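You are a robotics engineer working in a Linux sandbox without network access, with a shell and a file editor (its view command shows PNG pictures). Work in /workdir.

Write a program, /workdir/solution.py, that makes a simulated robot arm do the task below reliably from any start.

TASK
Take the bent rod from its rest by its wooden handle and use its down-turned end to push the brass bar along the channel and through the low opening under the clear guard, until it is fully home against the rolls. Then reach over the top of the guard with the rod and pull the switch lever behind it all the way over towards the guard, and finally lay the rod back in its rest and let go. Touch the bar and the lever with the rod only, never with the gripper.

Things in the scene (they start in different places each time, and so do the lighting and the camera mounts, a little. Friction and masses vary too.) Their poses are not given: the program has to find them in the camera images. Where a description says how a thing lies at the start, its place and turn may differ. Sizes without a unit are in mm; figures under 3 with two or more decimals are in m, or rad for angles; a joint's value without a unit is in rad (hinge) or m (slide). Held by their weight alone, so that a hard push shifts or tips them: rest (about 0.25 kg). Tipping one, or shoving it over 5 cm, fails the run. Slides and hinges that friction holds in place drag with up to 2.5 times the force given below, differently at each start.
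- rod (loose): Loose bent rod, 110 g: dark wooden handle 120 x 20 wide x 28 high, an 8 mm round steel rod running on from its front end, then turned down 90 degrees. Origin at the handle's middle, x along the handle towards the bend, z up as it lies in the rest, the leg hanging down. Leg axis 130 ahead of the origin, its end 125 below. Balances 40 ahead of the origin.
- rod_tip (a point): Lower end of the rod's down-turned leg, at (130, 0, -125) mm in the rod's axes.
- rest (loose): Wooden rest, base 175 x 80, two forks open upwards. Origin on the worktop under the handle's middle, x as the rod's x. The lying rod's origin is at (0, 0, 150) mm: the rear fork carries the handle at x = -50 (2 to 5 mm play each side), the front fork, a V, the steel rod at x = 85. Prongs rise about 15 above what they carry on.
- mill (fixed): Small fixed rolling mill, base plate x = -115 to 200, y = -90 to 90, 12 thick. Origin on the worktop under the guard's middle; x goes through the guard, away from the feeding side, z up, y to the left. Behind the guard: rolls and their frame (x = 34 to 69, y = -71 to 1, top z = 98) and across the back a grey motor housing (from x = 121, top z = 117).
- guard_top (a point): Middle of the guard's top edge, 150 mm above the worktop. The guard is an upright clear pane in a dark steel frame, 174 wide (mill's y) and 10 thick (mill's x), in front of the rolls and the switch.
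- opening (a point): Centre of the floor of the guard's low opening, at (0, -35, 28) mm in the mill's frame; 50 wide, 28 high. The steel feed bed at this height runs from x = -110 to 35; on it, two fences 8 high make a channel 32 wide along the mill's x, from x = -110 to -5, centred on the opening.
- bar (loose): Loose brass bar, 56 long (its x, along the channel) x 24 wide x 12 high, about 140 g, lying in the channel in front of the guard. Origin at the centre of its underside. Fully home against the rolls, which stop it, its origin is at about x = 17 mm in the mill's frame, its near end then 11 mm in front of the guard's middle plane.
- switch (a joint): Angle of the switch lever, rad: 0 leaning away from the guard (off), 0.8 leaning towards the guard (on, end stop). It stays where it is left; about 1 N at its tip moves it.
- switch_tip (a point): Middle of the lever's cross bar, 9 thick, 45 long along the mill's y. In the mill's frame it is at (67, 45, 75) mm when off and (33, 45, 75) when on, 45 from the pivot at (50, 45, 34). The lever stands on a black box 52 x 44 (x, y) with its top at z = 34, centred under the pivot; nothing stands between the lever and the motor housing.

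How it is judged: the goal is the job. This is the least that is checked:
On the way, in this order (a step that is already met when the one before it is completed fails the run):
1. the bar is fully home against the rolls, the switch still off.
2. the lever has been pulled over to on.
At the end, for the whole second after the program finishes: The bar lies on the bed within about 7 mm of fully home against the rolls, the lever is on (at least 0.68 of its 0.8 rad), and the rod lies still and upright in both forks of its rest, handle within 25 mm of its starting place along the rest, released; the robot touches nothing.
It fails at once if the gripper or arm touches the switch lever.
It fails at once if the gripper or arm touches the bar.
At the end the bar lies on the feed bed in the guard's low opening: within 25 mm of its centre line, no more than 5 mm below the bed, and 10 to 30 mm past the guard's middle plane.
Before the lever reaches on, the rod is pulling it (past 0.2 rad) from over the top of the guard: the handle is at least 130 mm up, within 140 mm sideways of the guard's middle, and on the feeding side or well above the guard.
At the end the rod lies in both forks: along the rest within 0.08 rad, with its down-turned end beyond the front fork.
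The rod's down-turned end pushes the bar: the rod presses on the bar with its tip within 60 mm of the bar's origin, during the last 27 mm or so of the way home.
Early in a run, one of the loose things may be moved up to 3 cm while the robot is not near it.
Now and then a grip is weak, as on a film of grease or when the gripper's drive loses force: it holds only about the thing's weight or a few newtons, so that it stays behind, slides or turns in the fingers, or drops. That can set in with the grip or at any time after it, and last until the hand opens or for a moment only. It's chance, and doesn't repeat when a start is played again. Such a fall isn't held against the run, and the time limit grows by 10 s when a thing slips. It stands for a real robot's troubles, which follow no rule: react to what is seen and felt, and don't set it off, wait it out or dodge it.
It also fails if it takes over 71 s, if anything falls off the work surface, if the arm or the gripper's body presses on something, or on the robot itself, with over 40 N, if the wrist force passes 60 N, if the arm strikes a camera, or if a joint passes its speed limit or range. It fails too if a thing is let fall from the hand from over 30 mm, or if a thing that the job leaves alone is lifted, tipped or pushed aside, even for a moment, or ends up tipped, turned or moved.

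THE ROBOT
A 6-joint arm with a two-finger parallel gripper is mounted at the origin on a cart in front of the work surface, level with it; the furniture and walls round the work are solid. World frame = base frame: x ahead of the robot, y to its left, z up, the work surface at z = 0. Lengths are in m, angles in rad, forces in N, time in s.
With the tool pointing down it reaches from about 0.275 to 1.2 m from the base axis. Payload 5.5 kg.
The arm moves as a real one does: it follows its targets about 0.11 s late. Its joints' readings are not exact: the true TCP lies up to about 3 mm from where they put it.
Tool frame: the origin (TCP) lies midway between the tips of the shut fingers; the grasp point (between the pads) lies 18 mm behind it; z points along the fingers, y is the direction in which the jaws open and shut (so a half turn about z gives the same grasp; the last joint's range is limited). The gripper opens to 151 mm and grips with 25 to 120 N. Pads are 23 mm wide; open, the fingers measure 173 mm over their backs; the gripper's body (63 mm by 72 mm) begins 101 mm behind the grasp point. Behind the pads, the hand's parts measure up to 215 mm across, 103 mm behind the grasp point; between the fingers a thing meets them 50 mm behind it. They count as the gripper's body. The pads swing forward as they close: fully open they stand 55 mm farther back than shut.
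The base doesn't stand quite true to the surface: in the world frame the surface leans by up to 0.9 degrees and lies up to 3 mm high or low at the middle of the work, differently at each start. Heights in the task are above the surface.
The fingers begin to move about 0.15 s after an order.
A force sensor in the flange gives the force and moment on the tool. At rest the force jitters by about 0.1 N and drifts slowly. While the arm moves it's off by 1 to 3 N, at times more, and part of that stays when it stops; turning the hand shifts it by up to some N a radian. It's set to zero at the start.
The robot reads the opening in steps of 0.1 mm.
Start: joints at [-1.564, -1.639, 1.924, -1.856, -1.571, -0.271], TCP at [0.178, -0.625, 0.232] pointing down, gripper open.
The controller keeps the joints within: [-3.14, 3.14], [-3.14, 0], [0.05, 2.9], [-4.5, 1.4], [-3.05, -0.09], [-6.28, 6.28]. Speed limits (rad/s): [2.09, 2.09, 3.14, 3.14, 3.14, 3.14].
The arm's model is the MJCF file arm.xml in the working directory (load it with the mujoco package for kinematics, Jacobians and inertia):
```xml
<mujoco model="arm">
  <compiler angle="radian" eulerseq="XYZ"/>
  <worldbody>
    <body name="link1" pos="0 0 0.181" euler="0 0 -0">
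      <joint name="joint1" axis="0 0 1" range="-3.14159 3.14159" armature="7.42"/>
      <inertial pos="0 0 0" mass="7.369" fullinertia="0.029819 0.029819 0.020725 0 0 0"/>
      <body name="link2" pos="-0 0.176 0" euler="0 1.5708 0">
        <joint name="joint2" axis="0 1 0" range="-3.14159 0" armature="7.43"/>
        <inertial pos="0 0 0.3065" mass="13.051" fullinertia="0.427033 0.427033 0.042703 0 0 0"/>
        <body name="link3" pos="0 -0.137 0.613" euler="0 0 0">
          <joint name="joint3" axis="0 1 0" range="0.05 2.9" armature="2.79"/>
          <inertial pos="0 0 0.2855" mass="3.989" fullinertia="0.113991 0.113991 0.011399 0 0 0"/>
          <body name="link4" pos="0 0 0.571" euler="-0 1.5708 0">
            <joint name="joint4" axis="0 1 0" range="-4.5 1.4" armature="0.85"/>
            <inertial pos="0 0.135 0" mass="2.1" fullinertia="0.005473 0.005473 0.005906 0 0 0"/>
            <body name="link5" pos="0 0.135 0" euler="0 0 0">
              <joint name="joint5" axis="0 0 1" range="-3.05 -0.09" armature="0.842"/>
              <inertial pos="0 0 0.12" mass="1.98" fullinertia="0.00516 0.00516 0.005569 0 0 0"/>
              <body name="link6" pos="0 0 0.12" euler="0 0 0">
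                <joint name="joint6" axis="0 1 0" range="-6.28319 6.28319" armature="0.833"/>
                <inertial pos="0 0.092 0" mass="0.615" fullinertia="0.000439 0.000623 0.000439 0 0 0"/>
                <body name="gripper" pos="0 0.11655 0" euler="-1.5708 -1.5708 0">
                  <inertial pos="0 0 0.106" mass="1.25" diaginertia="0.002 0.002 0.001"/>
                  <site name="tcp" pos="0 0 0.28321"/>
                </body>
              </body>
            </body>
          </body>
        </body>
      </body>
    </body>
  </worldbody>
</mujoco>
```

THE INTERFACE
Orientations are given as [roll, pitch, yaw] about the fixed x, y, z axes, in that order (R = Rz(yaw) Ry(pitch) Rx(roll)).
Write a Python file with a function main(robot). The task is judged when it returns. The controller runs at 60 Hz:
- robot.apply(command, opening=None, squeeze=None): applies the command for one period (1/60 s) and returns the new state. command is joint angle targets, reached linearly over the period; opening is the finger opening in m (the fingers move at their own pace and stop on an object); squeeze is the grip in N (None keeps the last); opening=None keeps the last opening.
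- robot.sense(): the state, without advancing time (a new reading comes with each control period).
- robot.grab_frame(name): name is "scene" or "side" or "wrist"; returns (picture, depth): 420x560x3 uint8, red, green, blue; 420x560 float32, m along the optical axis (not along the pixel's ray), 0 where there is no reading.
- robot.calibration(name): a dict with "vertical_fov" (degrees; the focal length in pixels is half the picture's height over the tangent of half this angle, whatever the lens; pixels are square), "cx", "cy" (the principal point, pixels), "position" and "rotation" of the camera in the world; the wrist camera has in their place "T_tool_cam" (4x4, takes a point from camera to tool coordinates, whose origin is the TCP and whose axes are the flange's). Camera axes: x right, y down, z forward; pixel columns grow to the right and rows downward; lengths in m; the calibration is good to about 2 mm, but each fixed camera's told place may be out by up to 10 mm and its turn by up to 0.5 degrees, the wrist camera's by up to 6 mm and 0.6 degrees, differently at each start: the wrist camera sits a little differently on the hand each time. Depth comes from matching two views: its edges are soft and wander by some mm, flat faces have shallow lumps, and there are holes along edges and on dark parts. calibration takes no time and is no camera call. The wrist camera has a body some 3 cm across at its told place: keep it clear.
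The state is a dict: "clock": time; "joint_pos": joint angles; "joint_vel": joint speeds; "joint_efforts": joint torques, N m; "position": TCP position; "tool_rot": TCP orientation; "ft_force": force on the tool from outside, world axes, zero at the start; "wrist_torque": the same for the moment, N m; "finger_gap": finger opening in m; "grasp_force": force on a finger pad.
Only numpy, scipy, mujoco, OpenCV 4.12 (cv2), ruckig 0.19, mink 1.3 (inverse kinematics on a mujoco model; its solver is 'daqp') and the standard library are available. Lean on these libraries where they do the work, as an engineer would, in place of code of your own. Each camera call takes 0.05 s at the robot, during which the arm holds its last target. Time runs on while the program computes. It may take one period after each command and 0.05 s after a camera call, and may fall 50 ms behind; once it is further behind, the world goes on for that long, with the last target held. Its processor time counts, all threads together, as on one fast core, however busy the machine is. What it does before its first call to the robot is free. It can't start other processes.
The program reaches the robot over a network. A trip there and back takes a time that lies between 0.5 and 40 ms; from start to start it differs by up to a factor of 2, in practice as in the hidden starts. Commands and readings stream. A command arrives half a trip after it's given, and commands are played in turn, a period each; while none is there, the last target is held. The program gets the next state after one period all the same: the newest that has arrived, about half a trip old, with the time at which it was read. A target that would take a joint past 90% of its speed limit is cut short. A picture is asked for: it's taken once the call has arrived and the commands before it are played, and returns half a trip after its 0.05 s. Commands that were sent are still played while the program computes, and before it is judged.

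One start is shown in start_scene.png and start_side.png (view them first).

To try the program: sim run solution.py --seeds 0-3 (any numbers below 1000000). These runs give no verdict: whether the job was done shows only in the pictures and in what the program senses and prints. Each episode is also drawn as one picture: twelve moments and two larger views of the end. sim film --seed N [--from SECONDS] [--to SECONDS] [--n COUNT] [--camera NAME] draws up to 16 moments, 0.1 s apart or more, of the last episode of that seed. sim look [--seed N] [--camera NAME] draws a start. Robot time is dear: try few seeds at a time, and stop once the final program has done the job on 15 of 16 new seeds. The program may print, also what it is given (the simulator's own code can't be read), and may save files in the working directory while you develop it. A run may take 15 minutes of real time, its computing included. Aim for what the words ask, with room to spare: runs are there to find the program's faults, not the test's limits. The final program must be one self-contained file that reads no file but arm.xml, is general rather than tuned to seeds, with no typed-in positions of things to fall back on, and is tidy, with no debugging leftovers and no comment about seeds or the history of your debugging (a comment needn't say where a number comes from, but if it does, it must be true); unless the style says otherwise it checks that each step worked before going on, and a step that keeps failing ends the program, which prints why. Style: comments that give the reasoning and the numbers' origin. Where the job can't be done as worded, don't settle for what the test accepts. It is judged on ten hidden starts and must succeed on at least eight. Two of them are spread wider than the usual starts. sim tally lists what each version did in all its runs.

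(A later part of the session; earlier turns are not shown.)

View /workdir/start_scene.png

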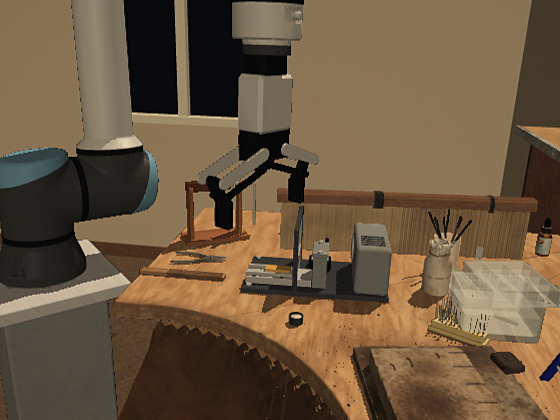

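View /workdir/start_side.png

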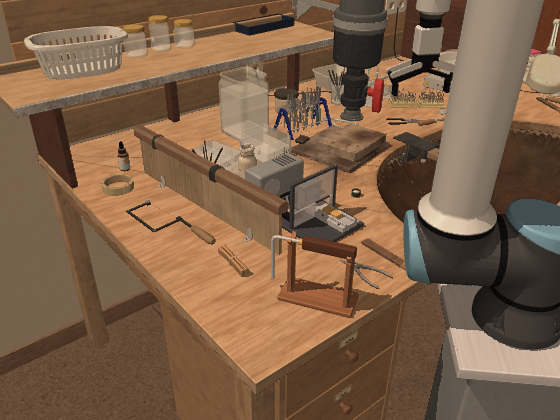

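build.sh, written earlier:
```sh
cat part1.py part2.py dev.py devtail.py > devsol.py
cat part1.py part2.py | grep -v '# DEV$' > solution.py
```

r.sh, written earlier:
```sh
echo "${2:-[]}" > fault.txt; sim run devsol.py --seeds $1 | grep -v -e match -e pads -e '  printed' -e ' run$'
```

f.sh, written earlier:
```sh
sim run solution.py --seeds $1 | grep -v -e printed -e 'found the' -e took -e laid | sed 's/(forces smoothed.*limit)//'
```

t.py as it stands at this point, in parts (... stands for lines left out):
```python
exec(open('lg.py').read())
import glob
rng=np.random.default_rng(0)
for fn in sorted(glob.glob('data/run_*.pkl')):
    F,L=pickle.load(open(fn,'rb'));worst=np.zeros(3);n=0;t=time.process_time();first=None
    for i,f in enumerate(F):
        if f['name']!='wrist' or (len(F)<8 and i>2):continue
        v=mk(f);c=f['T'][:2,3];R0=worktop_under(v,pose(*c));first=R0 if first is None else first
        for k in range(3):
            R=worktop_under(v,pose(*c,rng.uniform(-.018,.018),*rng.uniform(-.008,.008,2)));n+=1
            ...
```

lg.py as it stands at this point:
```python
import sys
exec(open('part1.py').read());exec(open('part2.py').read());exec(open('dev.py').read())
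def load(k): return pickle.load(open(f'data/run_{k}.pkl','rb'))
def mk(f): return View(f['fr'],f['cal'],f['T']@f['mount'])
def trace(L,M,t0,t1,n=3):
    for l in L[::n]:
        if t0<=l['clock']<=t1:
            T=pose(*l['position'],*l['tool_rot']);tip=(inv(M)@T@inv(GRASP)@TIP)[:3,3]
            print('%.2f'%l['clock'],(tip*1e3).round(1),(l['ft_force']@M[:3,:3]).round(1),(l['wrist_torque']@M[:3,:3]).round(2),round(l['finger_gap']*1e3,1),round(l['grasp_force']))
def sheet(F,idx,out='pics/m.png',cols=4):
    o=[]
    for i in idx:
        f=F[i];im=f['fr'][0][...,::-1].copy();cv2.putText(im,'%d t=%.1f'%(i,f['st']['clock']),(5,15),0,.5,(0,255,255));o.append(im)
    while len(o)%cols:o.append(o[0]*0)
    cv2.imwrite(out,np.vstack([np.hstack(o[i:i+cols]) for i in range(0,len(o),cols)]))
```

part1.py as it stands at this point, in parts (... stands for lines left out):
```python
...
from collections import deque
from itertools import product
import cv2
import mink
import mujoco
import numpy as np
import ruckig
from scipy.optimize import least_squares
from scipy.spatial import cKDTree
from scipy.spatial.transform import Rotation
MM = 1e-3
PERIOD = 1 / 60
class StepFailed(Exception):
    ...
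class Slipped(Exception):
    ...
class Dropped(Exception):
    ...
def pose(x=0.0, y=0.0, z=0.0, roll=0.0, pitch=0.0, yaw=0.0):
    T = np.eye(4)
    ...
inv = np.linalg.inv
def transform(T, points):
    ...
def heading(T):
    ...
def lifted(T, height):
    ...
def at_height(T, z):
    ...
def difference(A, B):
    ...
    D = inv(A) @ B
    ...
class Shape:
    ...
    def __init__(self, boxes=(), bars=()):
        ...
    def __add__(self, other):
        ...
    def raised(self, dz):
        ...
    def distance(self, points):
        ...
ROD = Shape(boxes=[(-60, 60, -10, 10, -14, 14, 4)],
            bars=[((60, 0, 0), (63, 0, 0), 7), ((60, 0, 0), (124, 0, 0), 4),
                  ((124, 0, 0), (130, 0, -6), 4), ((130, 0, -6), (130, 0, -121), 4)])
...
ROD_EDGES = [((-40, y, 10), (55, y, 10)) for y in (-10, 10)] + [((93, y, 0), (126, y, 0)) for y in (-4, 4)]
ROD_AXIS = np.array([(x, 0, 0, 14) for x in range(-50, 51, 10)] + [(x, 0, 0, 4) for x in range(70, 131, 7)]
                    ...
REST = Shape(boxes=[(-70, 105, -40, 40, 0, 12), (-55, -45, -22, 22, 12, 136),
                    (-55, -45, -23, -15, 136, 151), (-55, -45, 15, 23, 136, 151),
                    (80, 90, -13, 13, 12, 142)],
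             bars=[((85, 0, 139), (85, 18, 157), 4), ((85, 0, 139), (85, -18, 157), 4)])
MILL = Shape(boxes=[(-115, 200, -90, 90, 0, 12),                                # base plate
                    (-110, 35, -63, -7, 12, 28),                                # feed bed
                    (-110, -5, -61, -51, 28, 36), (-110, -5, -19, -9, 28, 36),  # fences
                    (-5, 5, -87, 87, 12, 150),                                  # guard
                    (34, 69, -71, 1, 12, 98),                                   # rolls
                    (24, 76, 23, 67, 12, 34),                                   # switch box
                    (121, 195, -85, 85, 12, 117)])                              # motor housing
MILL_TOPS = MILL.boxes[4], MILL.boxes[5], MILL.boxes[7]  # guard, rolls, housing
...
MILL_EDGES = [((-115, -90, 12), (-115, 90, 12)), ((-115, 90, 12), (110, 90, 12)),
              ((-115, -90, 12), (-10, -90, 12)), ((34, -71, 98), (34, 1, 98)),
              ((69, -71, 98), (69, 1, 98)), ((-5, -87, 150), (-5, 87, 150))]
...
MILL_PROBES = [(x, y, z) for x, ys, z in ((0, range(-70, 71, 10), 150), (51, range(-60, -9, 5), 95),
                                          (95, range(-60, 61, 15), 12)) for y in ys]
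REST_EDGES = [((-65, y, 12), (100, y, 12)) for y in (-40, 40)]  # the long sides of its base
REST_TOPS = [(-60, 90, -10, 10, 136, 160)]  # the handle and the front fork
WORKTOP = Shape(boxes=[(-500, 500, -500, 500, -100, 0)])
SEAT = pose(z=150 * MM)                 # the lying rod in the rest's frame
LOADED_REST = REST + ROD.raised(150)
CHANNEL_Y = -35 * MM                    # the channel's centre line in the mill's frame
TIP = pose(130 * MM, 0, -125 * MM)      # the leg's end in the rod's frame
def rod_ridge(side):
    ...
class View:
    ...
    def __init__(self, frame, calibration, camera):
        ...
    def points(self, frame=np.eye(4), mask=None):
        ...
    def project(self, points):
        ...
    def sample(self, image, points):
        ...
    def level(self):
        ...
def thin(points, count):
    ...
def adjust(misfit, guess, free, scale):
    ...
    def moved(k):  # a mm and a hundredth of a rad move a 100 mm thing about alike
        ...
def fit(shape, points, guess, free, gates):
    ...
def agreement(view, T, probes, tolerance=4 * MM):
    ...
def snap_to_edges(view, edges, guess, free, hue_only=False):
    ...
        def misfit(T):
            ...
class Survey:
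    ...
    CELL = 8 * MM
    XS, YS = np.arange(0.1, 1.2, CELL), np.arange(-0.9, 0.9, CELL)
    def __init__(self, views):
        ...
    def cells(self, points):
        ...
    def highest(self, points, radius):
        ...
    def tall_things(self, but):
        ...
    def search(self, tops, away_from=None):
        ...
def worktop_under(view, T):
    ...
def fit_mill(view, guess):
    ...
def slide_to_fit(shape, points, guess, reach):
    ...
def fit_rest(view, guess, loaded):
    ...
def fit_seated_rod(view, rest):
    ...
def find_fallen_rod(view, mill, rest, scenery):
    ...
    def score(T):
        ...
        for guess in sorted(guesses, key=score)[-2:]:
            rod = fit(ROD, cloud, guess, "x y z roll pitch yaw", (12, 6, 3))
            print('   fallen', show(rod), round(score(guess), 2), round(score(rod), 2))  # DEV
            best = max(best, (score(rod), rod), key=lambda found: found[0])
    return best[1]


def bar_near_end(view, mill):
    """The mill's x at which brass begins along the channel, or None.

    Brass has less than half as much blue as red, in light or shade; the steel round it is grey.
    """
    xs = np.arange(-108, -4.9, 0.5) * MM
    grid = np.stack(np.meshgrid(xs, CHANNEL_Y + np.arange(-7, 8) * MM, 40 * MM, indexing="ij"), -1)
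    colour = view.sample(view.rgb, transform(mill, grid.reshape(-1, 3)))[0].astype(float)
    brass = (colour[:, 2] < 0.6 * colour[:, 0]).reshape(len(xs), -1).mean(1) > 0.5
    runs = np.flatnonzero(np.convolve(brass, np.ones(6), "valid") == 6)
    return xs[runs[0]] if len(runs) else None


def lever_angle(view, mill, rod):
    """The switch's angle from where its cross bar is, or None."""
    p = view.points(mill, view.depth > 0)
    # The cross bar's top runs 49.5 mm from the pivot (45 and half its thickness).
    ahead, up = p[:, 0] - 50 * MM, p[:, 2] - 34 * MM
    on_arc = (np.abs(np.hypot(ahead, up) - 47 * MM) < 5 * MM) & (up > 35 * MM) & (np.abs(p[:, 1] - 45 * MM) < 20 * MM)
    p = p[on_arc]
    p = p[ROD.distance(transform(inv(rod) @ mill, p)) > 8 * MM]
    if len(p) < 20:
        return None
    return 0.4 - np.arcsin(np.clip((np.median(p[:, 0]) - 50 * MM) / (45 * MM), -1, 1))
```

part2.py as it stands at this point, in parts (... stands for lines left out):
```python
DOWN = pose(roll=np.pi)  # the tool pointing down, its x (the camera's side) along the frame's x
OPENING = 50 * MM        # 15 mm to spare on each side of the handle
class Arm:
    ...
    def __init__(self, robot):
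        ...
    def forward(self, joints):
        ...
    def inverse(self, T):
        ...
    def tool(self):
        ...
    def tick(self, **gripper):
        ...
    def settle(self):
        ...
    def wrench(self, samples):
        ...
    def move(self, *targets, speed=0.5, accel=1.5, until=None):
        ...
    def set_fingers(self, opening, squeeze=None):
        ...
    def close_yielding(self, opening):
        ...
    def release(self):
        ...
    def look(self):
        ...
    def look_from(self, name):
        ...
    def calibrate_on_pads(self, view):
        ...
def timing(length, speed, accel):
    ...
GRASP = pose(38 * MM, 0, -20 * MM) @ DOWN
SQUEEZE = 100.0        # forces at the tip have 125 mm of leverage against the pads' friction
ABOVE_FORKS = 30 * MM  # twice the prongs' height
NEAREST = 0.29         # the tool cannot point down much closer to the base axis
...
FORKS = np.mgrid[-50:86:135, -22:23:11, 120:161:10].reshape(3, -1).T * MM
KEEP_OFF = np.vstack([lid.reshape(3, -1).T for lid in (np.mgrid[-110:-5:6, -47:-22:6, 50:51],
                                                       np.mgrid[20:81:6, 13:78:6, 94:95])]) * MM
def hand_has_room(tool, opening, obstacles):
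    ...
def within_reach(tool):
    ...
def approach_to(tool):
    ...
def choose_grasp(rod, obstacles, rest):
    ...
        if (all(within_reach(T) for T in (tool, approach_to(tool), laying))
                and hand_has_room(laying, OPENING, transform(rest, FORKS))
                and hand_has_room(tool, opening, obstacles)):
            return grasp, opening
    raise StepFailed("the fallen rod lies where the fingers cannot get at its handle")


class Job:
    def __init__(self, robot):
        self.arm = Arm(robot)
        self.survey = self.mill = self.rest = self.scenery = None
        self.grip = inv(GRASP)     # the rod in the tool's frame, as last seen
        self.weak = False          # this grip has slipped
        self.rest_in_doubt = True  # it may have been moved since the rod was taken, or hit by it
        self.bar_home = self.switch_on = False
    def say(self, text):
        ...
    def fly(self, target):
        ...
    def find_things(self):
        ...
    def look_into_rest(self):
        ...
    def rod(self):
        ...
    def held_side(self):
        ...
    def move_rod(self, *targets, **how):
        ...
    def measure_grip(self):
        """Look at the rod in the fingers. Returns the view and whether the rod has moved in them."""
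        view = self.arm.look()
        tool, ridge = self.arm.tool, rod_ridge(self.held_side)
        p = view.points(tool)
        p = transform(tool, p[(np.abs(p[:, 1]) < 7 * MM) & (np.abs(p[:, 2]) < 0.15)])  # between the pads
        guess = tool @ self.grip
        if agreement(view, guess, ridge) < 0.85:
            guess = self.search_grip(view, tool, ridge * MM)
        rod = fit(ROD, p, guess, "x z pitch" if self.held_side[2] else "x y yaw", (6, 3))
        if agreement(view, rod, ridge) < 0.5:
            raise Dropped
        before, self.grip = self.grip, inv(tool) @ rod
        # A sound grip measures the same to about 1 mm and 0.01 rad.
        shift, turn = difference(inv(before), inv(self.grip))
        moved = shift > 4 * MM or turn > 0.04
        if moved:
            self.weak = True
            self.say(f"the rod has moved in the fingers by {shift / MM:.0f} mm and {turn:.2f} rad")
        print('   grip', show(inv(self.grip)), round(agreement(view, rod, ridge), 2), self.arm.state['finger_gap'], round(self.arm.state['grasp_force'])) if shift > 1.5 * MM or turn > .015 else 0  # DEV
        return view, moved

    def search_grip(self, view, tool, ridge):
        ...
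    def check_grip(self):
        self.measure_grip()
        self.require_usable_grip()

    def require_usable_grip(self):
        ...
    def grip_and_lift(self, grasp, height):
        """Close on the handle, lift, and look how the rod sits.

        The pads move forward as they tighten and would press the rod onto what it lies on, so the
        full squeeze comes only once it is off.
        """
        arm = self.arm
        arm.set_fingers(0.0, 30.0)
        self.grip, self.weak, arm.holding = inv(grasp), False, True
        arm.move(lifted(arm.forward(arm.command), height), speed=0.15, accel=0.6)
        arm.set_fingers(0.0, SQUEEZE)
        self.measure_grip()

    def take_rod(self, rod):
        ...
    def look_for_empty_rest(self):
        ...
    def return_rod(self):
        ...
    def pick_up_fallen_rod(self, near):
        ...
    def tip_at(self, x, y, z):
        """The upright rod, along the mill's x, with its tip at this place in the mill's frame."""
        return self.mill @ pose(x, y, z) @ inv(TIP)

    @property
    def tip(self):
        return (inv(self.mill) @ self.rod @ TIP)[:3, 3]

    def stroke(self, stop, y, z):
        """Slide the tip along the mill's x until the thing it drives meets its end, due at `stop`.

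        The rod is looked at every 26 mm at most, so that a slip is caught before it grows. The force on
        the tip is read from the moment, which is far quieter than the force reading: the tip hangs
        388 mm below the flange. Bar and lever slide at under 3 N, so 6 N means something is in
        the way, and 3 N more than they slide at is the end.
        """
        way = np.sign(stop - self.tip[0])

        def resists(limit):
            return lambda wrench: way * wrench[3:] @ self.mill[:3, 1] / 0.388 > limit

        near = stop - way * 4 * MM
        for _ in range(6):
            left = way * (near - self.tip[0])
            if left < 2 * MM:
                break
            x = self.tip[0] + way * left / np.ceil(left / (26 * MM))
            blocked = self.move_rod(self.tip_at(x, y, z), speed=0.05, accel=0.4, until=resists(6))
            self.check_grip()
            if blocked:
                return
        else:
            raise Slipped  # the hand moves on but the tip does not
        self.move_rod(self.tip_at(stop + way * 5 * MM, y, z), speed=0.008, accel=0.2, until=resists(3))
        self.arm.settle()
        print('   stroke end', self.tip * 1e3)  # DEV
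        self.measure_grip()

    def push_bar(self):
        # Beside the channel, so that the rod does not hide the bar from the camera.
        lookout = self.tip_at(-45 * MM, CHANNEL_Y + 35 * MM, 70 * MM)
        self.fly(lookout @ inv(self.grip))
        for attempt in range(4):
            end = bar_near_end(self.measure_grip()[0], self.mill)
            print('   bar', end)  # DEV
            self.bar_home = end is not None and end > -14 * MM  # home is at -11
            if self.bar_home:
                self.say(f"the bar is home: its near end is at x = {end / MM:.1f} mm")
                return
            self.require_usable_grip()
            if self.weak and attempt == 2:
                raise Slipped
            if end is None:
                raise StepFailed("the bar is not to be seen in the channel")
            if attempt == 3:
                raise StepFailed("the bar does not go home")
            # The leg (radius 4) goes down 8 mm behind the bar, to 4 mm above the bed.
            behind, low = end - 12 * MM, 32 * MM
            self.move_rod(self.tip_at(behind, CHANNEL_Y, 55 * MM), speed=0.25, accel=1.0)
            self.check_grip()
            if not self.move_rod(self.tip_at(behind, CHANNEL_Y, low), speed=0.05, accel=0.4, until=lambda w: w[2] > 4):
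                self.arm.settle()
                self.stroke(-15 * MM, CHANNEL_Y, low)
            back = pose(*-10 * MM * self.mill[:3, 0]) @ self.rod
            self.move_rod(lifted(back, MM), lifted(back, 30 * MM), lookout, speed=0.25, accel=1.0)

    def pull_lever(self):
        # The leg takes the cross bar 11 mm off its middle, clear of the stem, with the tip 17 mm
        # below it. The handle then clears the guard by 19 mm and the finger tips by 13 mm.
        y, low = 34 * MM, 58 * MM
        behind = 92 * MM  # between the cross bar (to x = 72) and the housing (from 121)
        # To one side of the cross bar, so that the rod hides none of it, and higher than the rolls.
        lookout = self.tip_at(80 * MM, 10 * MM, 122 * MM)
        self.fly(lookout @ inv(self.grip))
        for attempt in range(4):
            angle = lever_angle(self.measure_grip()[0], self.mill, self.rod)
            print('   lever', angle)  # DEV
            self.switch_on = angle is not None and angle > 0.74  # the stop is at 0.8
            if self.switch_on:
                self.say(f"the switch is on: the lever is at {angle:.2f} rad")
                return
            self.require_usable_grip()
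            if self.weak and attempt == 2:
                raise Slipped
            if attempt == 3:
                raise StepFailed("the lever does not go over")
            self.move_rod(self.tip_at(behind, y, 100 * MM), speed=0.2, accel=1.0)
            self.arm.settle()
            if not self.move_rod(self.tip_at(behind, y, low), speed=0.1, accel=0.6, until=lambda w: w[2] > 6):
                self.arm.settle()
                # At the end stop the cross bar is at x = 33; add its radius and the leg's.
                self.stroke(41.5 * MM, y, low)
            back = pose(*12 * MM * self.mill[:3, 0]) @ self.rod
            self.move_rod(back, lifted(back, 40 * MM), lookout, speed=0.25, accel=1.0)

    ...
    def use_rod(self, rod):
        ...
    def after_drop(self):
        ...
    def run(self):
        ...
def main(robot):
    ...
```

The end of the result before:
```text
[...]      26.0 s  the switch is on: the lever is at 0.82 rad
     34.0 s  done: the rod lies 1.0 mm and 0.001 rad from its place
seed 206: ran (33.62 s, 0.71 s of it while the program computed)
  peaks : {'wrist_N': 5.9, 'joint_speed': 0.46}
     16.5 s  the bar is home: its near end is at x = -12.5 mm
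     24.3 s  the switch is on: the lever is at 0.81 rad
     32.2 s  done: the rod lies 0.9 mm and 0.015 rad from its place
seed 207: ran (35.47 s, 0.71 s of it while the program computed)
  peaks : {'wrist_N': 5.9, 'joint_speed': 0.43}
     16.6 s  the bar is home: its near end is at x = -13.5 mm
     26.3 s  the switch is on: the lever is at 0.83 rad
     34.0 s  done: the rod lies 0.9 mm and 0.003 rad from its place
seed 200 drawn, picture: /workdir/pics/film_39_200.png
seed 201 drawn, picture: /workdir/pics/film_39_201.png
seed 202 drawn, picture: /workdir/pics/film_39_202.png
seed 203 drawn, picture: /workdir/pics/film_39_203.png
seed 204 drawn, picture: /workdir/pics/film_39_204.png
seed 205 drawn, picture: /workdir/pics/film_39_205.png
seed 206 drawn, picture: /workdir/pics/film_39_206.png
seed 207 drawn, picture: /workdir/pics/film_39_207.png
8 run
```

```bash
cd /workdir; sh r.sh 207 | grep -e bar -e stroke -e log -e grip; python - <<'E'
exec(open('lg.py').read())
import glob,os,io,contextlib
fn=sorted(glob.glob('data/run_*'),key=os.path.getmtime)[-1]
F,L=pickle.load(open(fn,'rb'));o=[]
for f in F[6:]:
    tip=(inv(f['mill'])@f['T']@f['grip']@TIP)[:3,3]*1e3
    if abs(tip[0]+45)<3 and abs(tip[1])<3 or abs(tip[0]+14)<2.5:
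        v=mk(f);q=v.project(transform(f['mill'],[[-.02,-.035,.04]]))[0][0]
        im=overlay(v,[(MILL+Shape([(-11,45,-47,-23,28,40)]),f['mill'],(0,255,0))],6);x,y=(q*6).astype(int);y=max(y,250)
        o.append(im[y-250:y+350,x-250:x+250])
cv2.imwrite('pics/m.png',np.hstack(o))
# grip fit next to the guard, over all logs
for fn in sorted(glob.glob('data/run_*')):
  F,L=pickle.load(open(fn,'rb'))
  for f in F[6:]:
    if f['mill'] is None or f['grip'] is None or f['st']['finger_gap']>.02:continue
    tip=(inv(f['mill'])@f['T']@f['grip']@TIP)[:3,3]*1e3
    if -22<tip[0]<-10 and abs(tip[1]+35)<3:
        v=mk(f);tool=f['T'];p=v.points(tool);p=transform(tool,p[(abs(p[:,1])<.007)&(abs(p[:,2])<.15)]);r=[]
        for pp in (p,p[MILL.distance(transform(inv(f['mill']),p))>3*MM]):
            r.append([show(inv(fit(ROD,pp,tool@f['grip']@pose(dx),'x z pitch',(6,3)))@tool)[0] for dx in (-.005,0,.005)])
        print(fn[9:14],tip[0].round(),np.array(r).ravel(),round(agreement(v,tool@f['grip'],rod_ridge((0,0,1))),2))
E
```

View /workdir/pics/m.png

```text
       bar -0.065
       stroke end [-14.26  -34.877  31.604]
       bar -0.013000000000000001
     16.8 s  the bar is home: its near end is at x = -13.0 mm
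       stroke end [37.527 33.985 58.35 ]
    log 01179
01179 -19.0 [37.7 37.7 37.7 37.7 37.7 37.7] 0.97
01179 -15.0 [37.8 37.8 31.5 37.8 37.8 37.8] 0.91
03027 -19.0 [39.  39.  38.8 39.  38.9 38.9] 0.94
03027 -15.0 [39.3 39.3 34.5 39.3 39.3 39.3] 0.92
25962 -19.0 [38.1 38.1 37.8 38.1 38.1 37.8] 0.94
25962 -15.0 [38. 38. 35. 38. 38. 38.] 0.94
274.6 -19.0 [37.5 37.5 37.5 37.5 37.5 37.5] 0.97
61796 -19.0 [39.4 39.4 39.4 39.4 39.4 39.4] 0.94
61796 -13.0 [39.8 39.8 33.9 39.8 39.9 39.9] 1.0
69586 -19.0 [38.7 38.7 38.7 38.7 38.9 38.9] 0.92
75992 -19.0 [37.8 37.8 37.9 37.8 37.8 37.9] 0.89
75992 -14.0 [38.  38.  32.5 38.  38.  38. ] 0.91
81935 -19.0 [37.8 37.8 37.8 37.8 37.8 37.8] 0.92
81935 -14.0 [38.  38.  37.6 38.  38.  38. ] 0.97
93137 -19.0 [38.1 38.1 38.1 38.1 38.1 38.1] 0.94
93137 -14.0 [38.1 38.1 32.6 38.1 38.1 38.1] 0.94
94140 -19.0 [21.8 -8.1 14.7 -0.8 -7.8  0.4] 0.0
94140 -19.0 [38.5 38.5 38.4 38.5 38.5 38.5] 0.97
94140 -14.0 [38.1 38.2 31.6 38.1 38.1 38.1] 0.94
```

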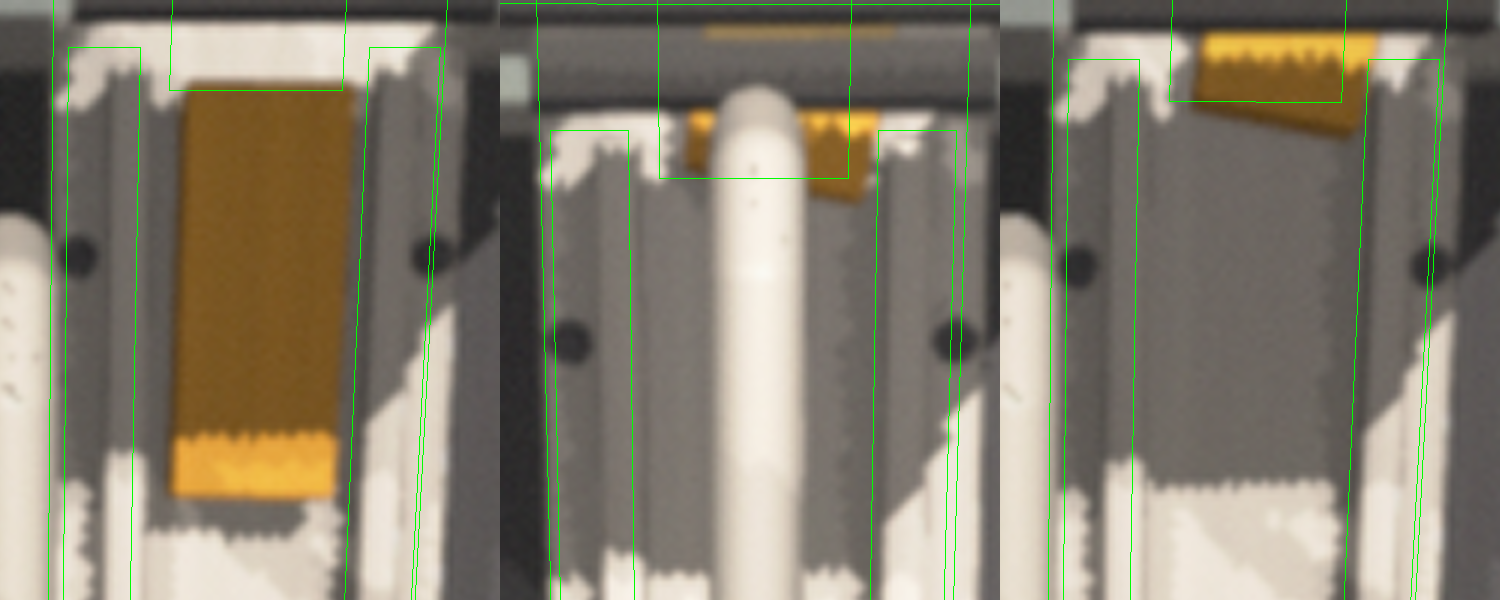

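```bash
cd /workdir; python - <<'E'
def rep(a,b,n=1):
    global s
    assert s.count(a)==n,(s.count(a),a)
    s=s.replace(a,b)
s=open('part1.py').read()
a=s.index("def bar_near_end");b=s.index("def lever_angle")
s=s[:a]+'''def brass_at(view, mill, xs, ys):
    """Where the view shows brass, on a grid at the height of the bar's top (mill's frame).

    In light or shade brass has under half as much blue as red; the steel round it is grey.
    """
    grid = np.stack(np.meshgrid(xs, ys, 40 * MM, indexing="ij"), -1).reshape(-1, 3)
    colour = view.sample(view.rgb, transform(mill, grid))[0].astype(float)
    return (colour[:, 2] < 0.6 * colour[:, 0]).reshape(len(xs), len(ys))


def bar_near_end(view, mill):
    """The mill's x at which 3 mm of unbroken brass begins along the channel, or None."""
    xs = np.arange(-108, -4.9, 0.5) * MM
    brass = brass_at(view, mill, xs, CHANNEL_Y + np.arange(-7, 8) * MM).mean(1) > 0.5
    runs = np.flatnonzero(np.convolve(brass, np.ones(6), "valid") == 6)
    return xs[runs[0]] if len(runs) else None


def bar_middle_y(view, mill, near_end):
    """The mill's y of the bar's middle, or None if under 12 mm of it lies in front of the guard.

    It is taken from the right-hand edge, which the rod never hides.
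    """
    xs = np.arange(near_end + 4 * MM, min(near_end + 52 * MM, -5 * MM), MM)
    ys = CHANNEL_Y + np.arange(-19, -3, 0.25) * MM
    brass = brass_at(view, mill, xs, ys)
    rows = brass.any(1)
    if rows.sum() < 12:
        return None
    edge = np.polyfit(xs[rows], ys[brass[rows].argmax(1)], 1)
    print('   bar line', round(np.degrees(edge[0]), 1), round(1e3 * np.polyval(edge, near_end + 28 * MM) + 12, 1))  # DEV
    return np.polyval(edge, near_end + 28 * MM) + 12 * MM


'''+s[b:]
open('part1.py','w').write(s)
s=open('part2.py').read()
rep('''  # between the pads
''','''  # between the pads
        p = p[MILL.distance(transform(inv(self.mill), p)) > 3 * MM]  # the guard would pass for more rod
''')
rep('''        self.measure_grip()
        self.require_usable_grip()
''','''        view, _ = self.measure_grip()
        self.require_usable_grip()
        return view
''')
rep("def stroke(self, stop, y, z):","def stroke(self, stop, y, z, steer=None):")
rep('''        the way, and 3 N more than they slide at is the end.
''','''        the way, and 3 N more than they slide at is the end. `steer` may change y at each look.
''')
rep('''            self.check_grip()
            if blocked:
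                return
''','''            view = self.check_grip()
            if blocked:
                return
            y = steer(view, y) if steer else y
''')
rep('''    def push_bar(self):
''','''    def steer_bar(self, view, y):
        """The tip's y for the next stretch. A bar pushed at one point slews ever further unless the
        point is kept behind its middle; like a balanced broom it needs some overcorrection."""
        middle = bar_middle_y(view, self.mill, self.tip[0] + 4 * MM)
        return y if middle is None else in_channel(y + 1.5 * (middle - y))

    def push_bar(self):
''')
rep('''class Job:
''','''def in_channel(y):
    """The nearest y at which the leg stays 4 mm clear of the fences."""
    return np.clip(y, CHANNEL_Y - 8 * MM, CHANNEL_Y + 8 * MM)


class Job:
''')
rep('''            end = bar_near_end(self.measure_grip()[0], self.mill)
''','''            view, _ = self.measure_grip()
            end = bar_near_end(view, self.mill)
''')
rep("end > -14 * MM  # home is at -11","end > -14.5 * MM  # home is at -11, or -13 if it lies askew")
rep('''            behind, low = end - 12 * MM, 32 * MM
            self.move_rod(self.tip_at(behind, CHANNEL_Y, 55 * MM), speed=0.25, accel=1.0)
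''','''            behind, low = end - 12 * MM, 32 * MM
            y = in_channel(bar_middle_y(view, self.mill, end) or CHANNEL_Y)
            self.move_rod(self.tip_at(behind, y, 55 * MM), speed=0.25, accel=1.0)
''')
rep("self.tip_at(behind, CHANNEL_Y, low)","self.tip_at(behind, y, low)")
rep("self.stroke(-15 * MM, CHANNEL_Y, low)","self.stroke(-15 * MM, y, low, self.steer_bar)")
open('part2.py','w').write(s)
E
sh build.sh; cat > endview.py <<'E'
exec(open('lg.py').read())
import glob,os
o=[]
for fn in sorted(glob.glob('data/run_*'),key=os.path.getmtime)[-int(sys.argv[1]):]:
  F,L=pickle.load(open(fn,'rb'));r=None
  for f in F[6:]:
    tip=(inv(f['mill'])@f['T']@f['grip']@TIP)[:3,3]*1e3
    if abs(tip[0]-80)<3 and abs(tip[1]-10)<3:
        v=mk(f);q=v.project(transform(f['mill'],[[.02,-.035,.04]]))[0][0]
        im=overlay(v,[(Shape([(-11,45,-47,-23,28,40)]),f['mill'],(0,255,0))],5);x,y=(q*5).astype(int);y=max(y,250);r=im[y-250:y+250,x-200:x+200]
  o.append(r)
cv2.imwrite('pics/m.png',np.hstack(o))
E
for s in 207 102 205; do sh r.sh $s | grep -e bar -e stroke -e done -e grip -e moved -e Stop -e Error; done; python endview.py 3
```

View /workdir/pics/m.png

```text
       bar -0.065
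       bar line -0.2 -36.5
     12.8 s  the rod has moved in the fingers by 2 mm and 0.05 rad
       grip [ 39.3   0.  -18.1 180.   -3.1   0. ] 0.89 0.019275999999999998 22
       bar line -0.4 -36.9
     13.6 s  the rod has moved in the fingers by 2 mm and 0.05 rad
       grip [ 40.7   0.  -17.4 180.   -6.2   0. ] 0.94 0.019275999999999998 22
       bar line 1.6 -36.9
     14.4 s  the rod has moved in the fingers by 2 mm and 0.05 rad
       grip [ 42.7  -0.  -16.5 180.   -9.2   0. ] 0.86 0.019275999999999998 21
       bar line -0.0 -36.5
     15.2 s  the rod has moved in the fingers by 2 mm and 0.05 rad
       grip [ 44.   -0.  -15.  180.  -11.8   0. ] 0.91 0.015982 103
     15.2 s  back to the rest for a fresh grip
       bar -0.021500000000000002
       bar line 0.2 -37.0
       stroke end [-14.153 -36.967  31.648]
       bar -0.013000000000000001
     35.6 s  the bar is home: its near end is at x = -13.0 mm
       stroke end [37.591 33.986 58.348]
     52.4 s  done: the rod lies 1.0 mm and 0.006 rad from its place
       bar -0.0655
       bar line 0.0 -35.3
       bar line 1.1 -34.8
       bar line 2.3 -33.6
       stroke end [-13.845 -33.135  31.645]
       bar -0.0115
     17.2 s  the bar is home: its near end is at x = -11.5 mm
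       stroke end [38.687 33.992 58.326]
     34.4 s  done: the rod lies 1.3 mm and 0.016 rad from its place
       bar -0.0685
       bar line -1.7 -35.9
       bar line -1.0 -35.9
       bar line 1.0 -35.3
       stroke end [-13.441 -34.842  31.599]
       bar -0.013000000000000001
     17.2 s  the bar is home: its near end is at x = -13.0 mm
       stroke end [38.015 34.002 58.277]
     34.3 s  done: the rod lies 1.0 mm and 0.004 rad from its place
```

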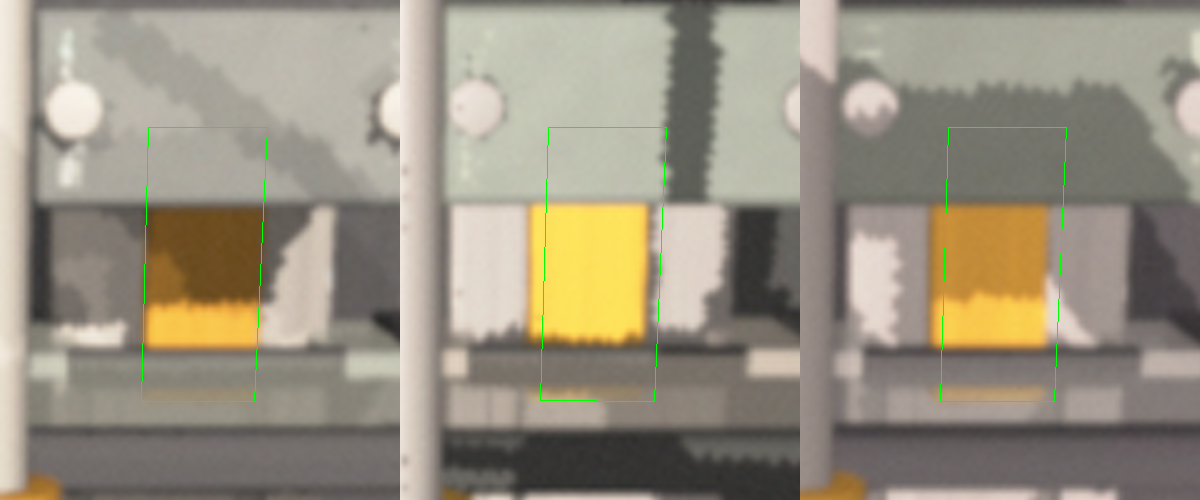

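```bash
cd /workdir; sed -i 's/end > -14.5 \* MM  # home is at -11, or -13 if it lies askew/end > -15 * MM/; s/^            self.bar_home = end is not None and end > -15/            # Home is at -11; the end face, seen a little from behind, adds up to 2 mm of brass.\n&/' part2.py; sh build.sh; grep -n -B2 -A1 'end > -15' solution.py; sh r.sh 14 "[[9.0,.35,.03]]" | grep -v -e beside -e 'bar line'
```

```text
1011-            end = bar_near_end(view, self.mill)
1012-            # Home is at -11; the end face, seen a little from behind, adds up to 2 mm of brass.
1013:            self.bar_home = end is not None and end > -15 * MM
1014-            if self.bar_home:
seed 14: ran (57.89 s, 1.65 s of it while the program computed)
  peaks (forces smoothed over 0.04 s; joint_speed as a share of its limit): {'wrist_N': 7.14, 'joint_speed': 0.71}
      3.6 s  found the mill and the rest
       rest [521.2  52.2   0.7  -0.3  -0.7 -16.5] 1.0 rod [  0.2  -0.1 149.5   0.    0.2   0.5]
      7.2 s  took the rod
      9.7 s  the rod is out of the fingers
       fallen [ 223.5 -250.1   13.4  105.2   -0.4  -66. ] 1.0 1.0
       fallen [ 223.4 -250.3   13.4  105.2   -0.4  -65.9] 1.0 1.0
       fallen [ 222.7 -251.4   13.2  105.5   -0.5  -65.3] 0.97 1.0
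       fallen [ 222.5 -251.4   13.2  105.5   -0.6  -65.5] 1.0 1.0
       fallen [469.4  29.8  33.6  -3.  -71.7 168.9] 0.06 0.09
       fallen [468.   30.   37.6  -3.1 -71.9 168.8] 0.06 0.19
       grasp [38.  0.  0. 90.  0.  0.] 0.05 [ 238.6 -286.    13.6 -164.5   -0.5  -65.3]
       grip [39.4 -1.4  0.  90.   0.   0.1] 1.0 0.02013 109
     18.8 s  picked the rod up
       lean 0.6981317007977318
       rest again [ 0.5 -2.2  0.5 -0.  -0.   1.6] 1.0
       rest at hover [-0.   4.2 -0.   0.1 -0.6  1.4]
       laid [ 0.   1.6  2.  -0.   0.  -0. ]
     26.2 s  laid the rod in the rest
       rest [521.5  53.9   0.7  -0.2  -0.7 -17.9] 1.0 rod [ -0.8  -0.5 150.2   0.    0.6   1.2]
       grip [ 39.3  -0.  -18.5 180.    0.5   0. ] 0.92 0.016226 103
     30.0 s  took the rod
       bar -0.066
       stroke end [-14.204 -37.255  31.631]
       bar -0.0125
     39.6 s  the bar is home: its near end is at x = -12.5 mm
       lever 0.048213256048679654
       stroke end [37.81  33.975 58.348]
       lever 0.8090768912697256
     49.1 s  the switch is on: the lever is at 0.81 rad
       rest at hover [-0.  -0.5 -0.1  0.   0.   0.8]
       laid [-0.1 -0.  -0.8 -0.   0.   0. ]
     55.9 s  laid the rod in the rest
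       rest [521.5  54.3   0.7  -0.3  -0.8 -17.7] 1.0 rod [  0.   -0.6 149.5   0.    0.3  -0.2]
     56.3 s  done: the rod lies 0.8 mm and 0.006 rad from its place
    log 87547
seed 14 drawn, picture: /workdir/pics/film_44_14.png
```

```bash
cd /workdir; md5sum solution.py; sh f.sh 300-307
```

```text
d19a0fdd26211aab81f05fd7398a06f8  solution.py
seed 300: ran (34.5 s, 0.72 s of it while the program computed)
  peaks : {'wrist_N': 6.31, 'joint_speed': 0.43}
     16.1 s  the bar is home: its near end is at x = -11.5 mm
     25.6 s  the switch is on: the lever is at 0.82 rad
     33.0 s  done: the rod lies 1.7 mm and 0.011 rad from its place
seed 301: ran (32.55 s, 0.67 s of it while the program computed)
  peaks : {'wrist_N': 5.79, 'joint_speed': 0.42}
     16.0 s  the bar is home: its near end is at x = -12.0 mm
     23.9 s  the switch is on: the lever is at 0.79 rad
     31.1 s  done: the rod lies 0.3 mm and 0.003 rad from its place
seed 302: ran (37.85 s, 0.68 s of it while the program computed)
  peaks : {'wrist_N': 5.7, 'joint_speed': 0.46}
     10.4 s  the rod has moved in the fingers by 5 mm and 0.00 rad
     17.1 s  the bar is home: its near end is at x = -11.5 mm
     26.9 s  the switch is on: the lever is at 0.81 rad
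     36.4 s  done: the rod lies 1.5 mm and 0.006 rad from its place
seed 303: ran (35.57 s, 0.78 s of it while the program computed)
  peaks : {'wrist_N': 6.03, 'joint_speed': 0.49}
     16.4 s  the bar is home: its near end is at x = -13.5 mm
     26.3 s  the switch is on: the lever is at 0.83 rad
     34.1 s  done: the rod lies 2.6 mm and 0.019 rad from its place
seed 304: ran (33.81 s, 0.73 s of it while the program computed)
  peaks : {'wrist_N': 5.23, 'joint_speed': 0.43}
     16.7 s  the bar is home: its near end is at x = -12.0 mm
     24.7 s  the switch is on: the lever is at 0.82 rad
     32.4 s  done: the rod lies 1.0 mm and 0.007 rad from its place
seed 305: ran (37.8 s, 0.73 s of it while the program computed)
  peaks : {'wrist_N': 6.7, 'joint_speed': 0.4}
     12.0 s  the rod has moved in the fingers by 2 mm and 0.05 rad
     12.9 s  the rod has moved in the fingers by 2 mm and 0.04 rad
     16.9 s  the bar is home: its near end is at x = -11.0 mm
     27.3 s  the switch is on: the lever is at 0.79 rad
     36.4 s  done: the rod lies 1.5 mm and 0.014 rad from its place
seed 306: ran (35.79 s, 0.68 s of it while the program computed)
  peaks : {'wrist_N': 6.4, 'joint_speed': 0.47}
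     17.2 s  the bar is home: its near end is at x = -11.0 mm
     26.4 s  the switch is on: the lever is at 0.79 rad
     34.3 s  done: the rod lies 1.3 mm and 0.010 rad from its place
seed 307: ran (34.6 s, 0.75 s of it while the program computed)
  peaks : {'wrist_N': 6.28, 'joint_speed': 0.42}
     16.1 s  the bar is home: its near end is at x = -12.0 mm
     25.7 s  the switch is on: the lever is at 0.81 rad
     33.1 s  done: the rod lies 1.7 mm and 0.017 rad from its place
seed 300 drawn, picture: /workdir/pics/film_52_300.png
seed 301 drawn, picture: /workdir/pics/film_52_301.png
seed 302 drawn, picture: /workdir/pics/film_52_302.png
seed 303 drawn, picture: /workdir/pics/film_52_303.png
seed 304 drawn, picture: /workdir/pics/film_52_304.png
seed 305 drawn, picture: /workdir/pics/film_52_305.png
seed 306 drawn, picture: /workdir/pics/film_52_306.png
seed 307 drawn, picture: /workdir/pics/film_52_307.png
8 run
```

```bash
cd /workdir; sh f.sh 308-315; python - <<'E'
import cv2,glob,numpy as np
o=[]
for s in range(300,316):
    im=cv2.imread(glob.glob(f'pics/film_*_{s}.png')[-1]);a=im[675:,:]
    t=np.hstack([a[40:350,200:420],a[150:400,750:1050].repeat(1,0)[:310] if False else cv2.resize(a[140:390,780:1060],(347,310))]);cv2.putText(t,str(s),(5,18),0,.6,(0,255,255),2);o.append(t)
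cv2.imwrite('pics/m.png',np.vstack([np.hstack(o[i:i+4]) for i in range(0,16,4)]))
E
sim tally | tail -8; md5sum solution.py; grep -n -i -e seed -e 'open(' -e pickle -e DEV solution.py; wc -l solution.py
```

View /workdir/pics/m.png

```text
seed 308: ran (34.43 s, 0.74 s of it while the program computed)
  peaks : {'wrist_N': 5.97, 'joint_speed': 0.44}
     16.4 s  the bar is home: its near end is at x = -12.5 mm
     25.5 s  the switch is on: the lever is at 0.81 rad
     33.0 s  done: the rod lies 0.8 mm and 0.003 rad from its place
seed 309: ran (35.7 s, 0.76 s of it while the program computed)
  peaks : {'wrist_N': 6.35, 'joint_speed': 0.45}
     16.9 s  the bar is home: its near end is at x = -12.0 mm
     26.4 s  the switch is on: the lever is at 0.82 rad
     34.2 s  done: the rod lies 2.2 mm and 0.008 rad from its place
seed 310: ran (32.86 s, 0.69 s of it while the program computed)
  peaks : {'wrist_N': 5.92, 'joint_speed': 0.41}
     16.2 s  the bar is home: its near end is at x = -11.5 mm
     24.2 s  the switch is on: the lever is at 0.79 rad
     31.4 s  done: the rod lies 1.1 mm and 0.005 rad from its place
seed 311: ran (35.43 s, 0.76 s of it while the program computed)
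  peaks : {'wrist_N': 5.85, 'joint_speed': 0.47}
     16.6 s  the bar is home: its near end is at x = -13.0 mm
     26.2 s  the switch is on: the lever is at 0.82 rad
     33.9 s  done: the rod lies 1.3 mm and 0.004 rad from its place
seed 312: ran (33.39 s, 0.67 s of it while the program computed)
  peaks : {'wrist_N': 5.22, 'joint_speed': 0.46}
     16.4 s  the bar is home: its near end is at x = -11.5 mm
     24.4 s  the switch is on: the lever is at 0.83 rad
     31.9 s  done: the rod lies 1.6 mm and 0.009 rad from its place
seed 313: ran (33.52 s, 0.75 s of it while the program computed)
  peaks : {'wrist_N': 6.21, 'joint_speed': 0.44}
     16.2 s  the bar is home: its near end is at x = -11.5 mm
     24.7 s  the switch is on: the lever is at 0.78 rad
     32.0 s  done: the rod lies 1.1 mm and 0.010 rad from its place
seed 314: ran (33.47 s, 0.75 s of it while the program computed)
  peaks : {'wrist_N': 6.15, 'joint_speed': 0.43}
     16.6 s  the bar is home: its near end is at x = -12.0 mm
     24.6 s  the switch is on: the lever is at 0.80 rad
     32.0 s  done: the rod lies 0.4 mm and 0.003 rad from its place
seed 315: ran (33.55 s, 0.7 s of it while the program computed)
  peaks : {'wrist_N': 5.82, 'joint_speed': 0.43}
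     16.2 s  the bar is home: its near end is at x = -11.0 mm
     24.6 s  the switch is on: the lever is at 0.80 rad
     32.1 s  done: the rod lies 1.3 mm and 0.012 rad from its place
seed 308 drawn, picture: /workdir/pics/film_60_308.png
seed 309 drawn, picture: /workdir/pics/film_60_309.png
seed 310 drawn, picture: /workdir/pics/film_60_310.png
seed 311 drawn, picture: /workdir/pics/film_60_311.png
seed 312 drawn, picture: /workdir/pics/film_60_312.png
seed 313 drawn, picture: /workdir/pics/film_60_313.png
seed 314 drawn, picture: /workdir/pics/film_60_314.png
seed 315 drawn, picture: /workdir/pics/film_60_315.png
8 run
version 13, devsol.py: 1 runs, on seeds 11; peak wrist force 14 N, highest fall 23 mm, largest shift of a thing to be left alone 0 mm
version 14, solution.py: 6 runs, on seeds 100-105; peak wrist force 7 N, highest fall 0 mm, largest shift of a thing to be left alone 0 mm
version 15, devsol.py: 1 runs, on seeds 102; peak wrist force 2 N, highest fall 0 mm, largest shift of a thing to be left alone 0 mm
version 16, solution.py: 9 runs, on seeds 102,200-207; peak wrist force 8 N, highest fall 0 mm, largest shift of a thing to be left alone 0 mm
version 17, devsol.py: 1 runs, on seeds 207; peak wrist force 6 N, highest fall 0 mm, largest shift of a thing to be left alone 0 mm
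version 18, devsol.py: 3 runs, on seeds 102,205,207; peak wrist force 7 N, highest fall 0 mm, largest shift of a thing to be left alone 0 mm
version 19, devsol.py: 1 runs, on seeds 14; peak wrist force 7 N, highest fall 142 mm, largest shift of a thing to be left alone 0 mm
version 20, solution.py as it stands: 16 runs, on seeds 300-315; peak wrist force 7 N, highest fall 0 mm, largest shift of a thing to be left alone 0 mm
d19a0fdd26211aab81f05fd7398a06f8  solution.py
1119 solution.py
```

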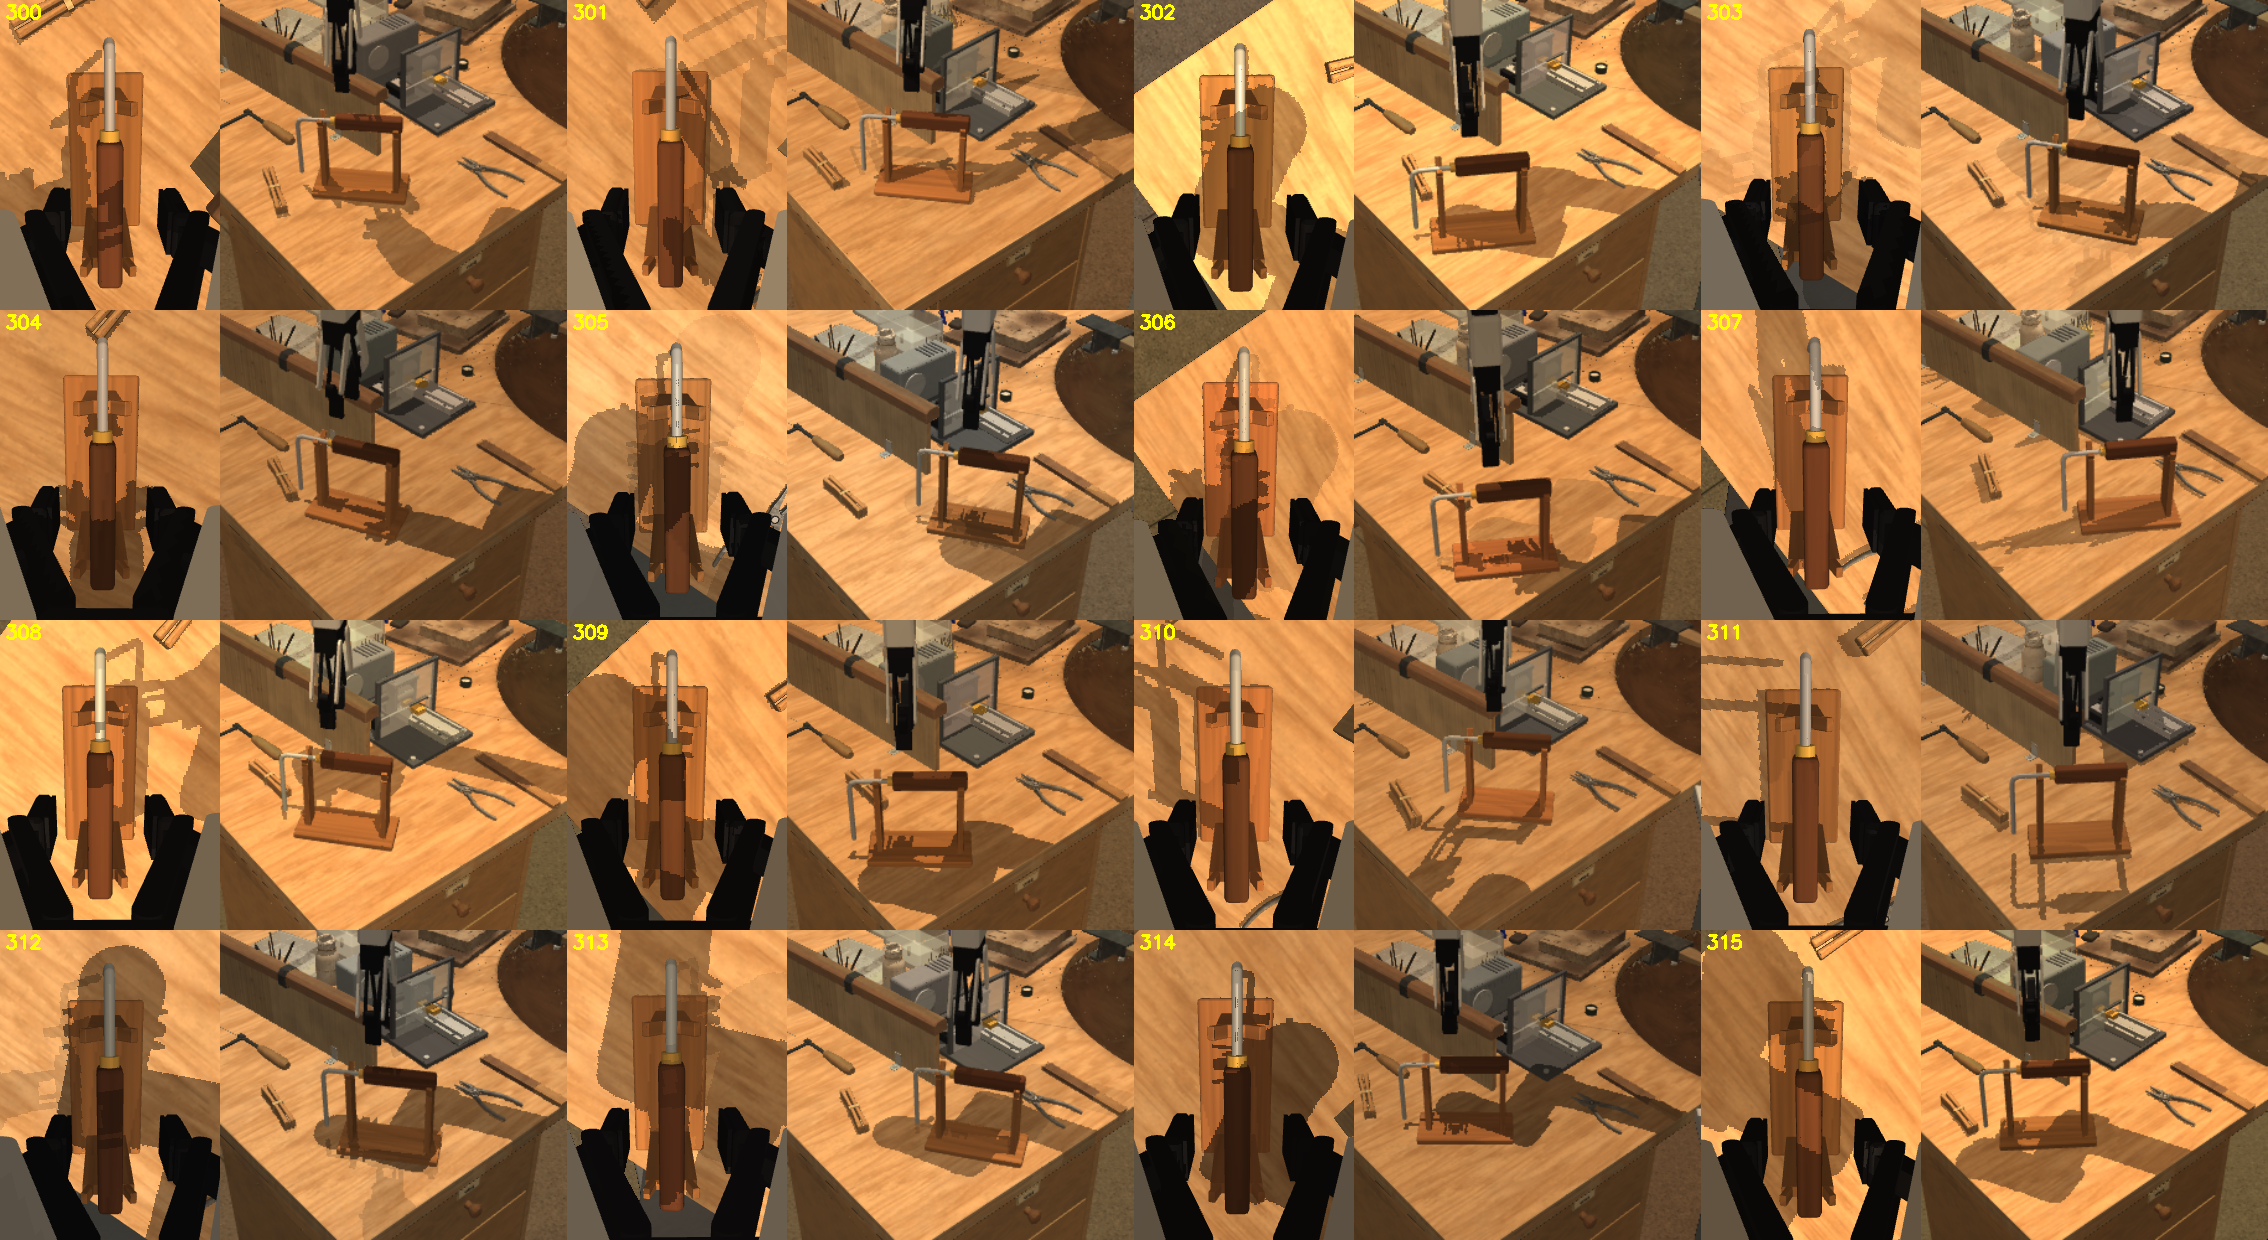

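```bash
cd /workdir; sim tally | cut -c1-170; rm -rf data __pycache__ part1.py part2.py dev.py devtail.py devsol.py base.py probe*.py t.py t2.py viz.py lg.py endview.py hook.txt fault.txt out.txt *.sh; ls; md5sum solution.py
```

```text
versions 1-8: 16 runs
version 9, devsol.py: 2 runs, on seeds 10-11; peak wrist force 42 N, highest fall 78 mm, largest shift of a thing to be left alone 0 mm
version 10, devsol.py: 2 runs, on seeds 12-13; peak wrist force 7 N, highest fall 90 mm, largest shift of a thing to be left alone 0 mm
version 11, devsol.py: 1 runs, on seeds 11; peak wrist force 6 N, highest fall 1 mm, largest shift of a thing to be left alone 0 mm
version 12, devsol.py: 1 runs, on seeds 11; peak wrist force 4 N, highest fall 23 mm, largest shift of a thing to be left alone 0 mm
version 13, devsol.py: 1 runs, on seeds 11; peak wrist force 14 N, highest fall 23 mm, largest shift of a thing to be left alone 0 mm
version 14, solution.py: 6 runs, on seeds 100-105; peak wrist force 7 N, highest fall 0 mm, largest shift of a thing to be left alone 0 mm
version 15, devsol.py: 1 runs, on seeds 102; peak wrist force 2 N, highest fall 0 mm, largest shift of a thing to be left alone 0 mm
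version 16, solution.py: 9 runs, on seeds 102,200-207; peak wrist force 8 N, highest fall 0 mm, largest shift of a thing to be left alone 0 mm
version 17, devsol.py: 1 runs, on seeds 207; peak wrist force 6 N, highest fall 0 mm, largest shift of a thing to be left alone 0 mm
version 18, devsol.py: 3 runs, on seeds 102,205,207; peak wrist force 7 N, highest fall 0 mm, largest shift of a thing to be left alone 0 mm
version 19, devsol.py: 1 runs, on seeds 14; peak wrist force 7 N, highest fall 142 mm, largest shift of a thing to be left alone 0 mm
version 20, solution.py as it stands: 16 runs, on seeds 300-315; peak wrist force 7 N, highest fall 0 mm, largest shift of a thing to be left alone 0 mm
arm.xml
pics
solution.py
start_scene.png
start_side.png
d19a0fdd26211aab81f05fd7398a06f8  solution.py
```

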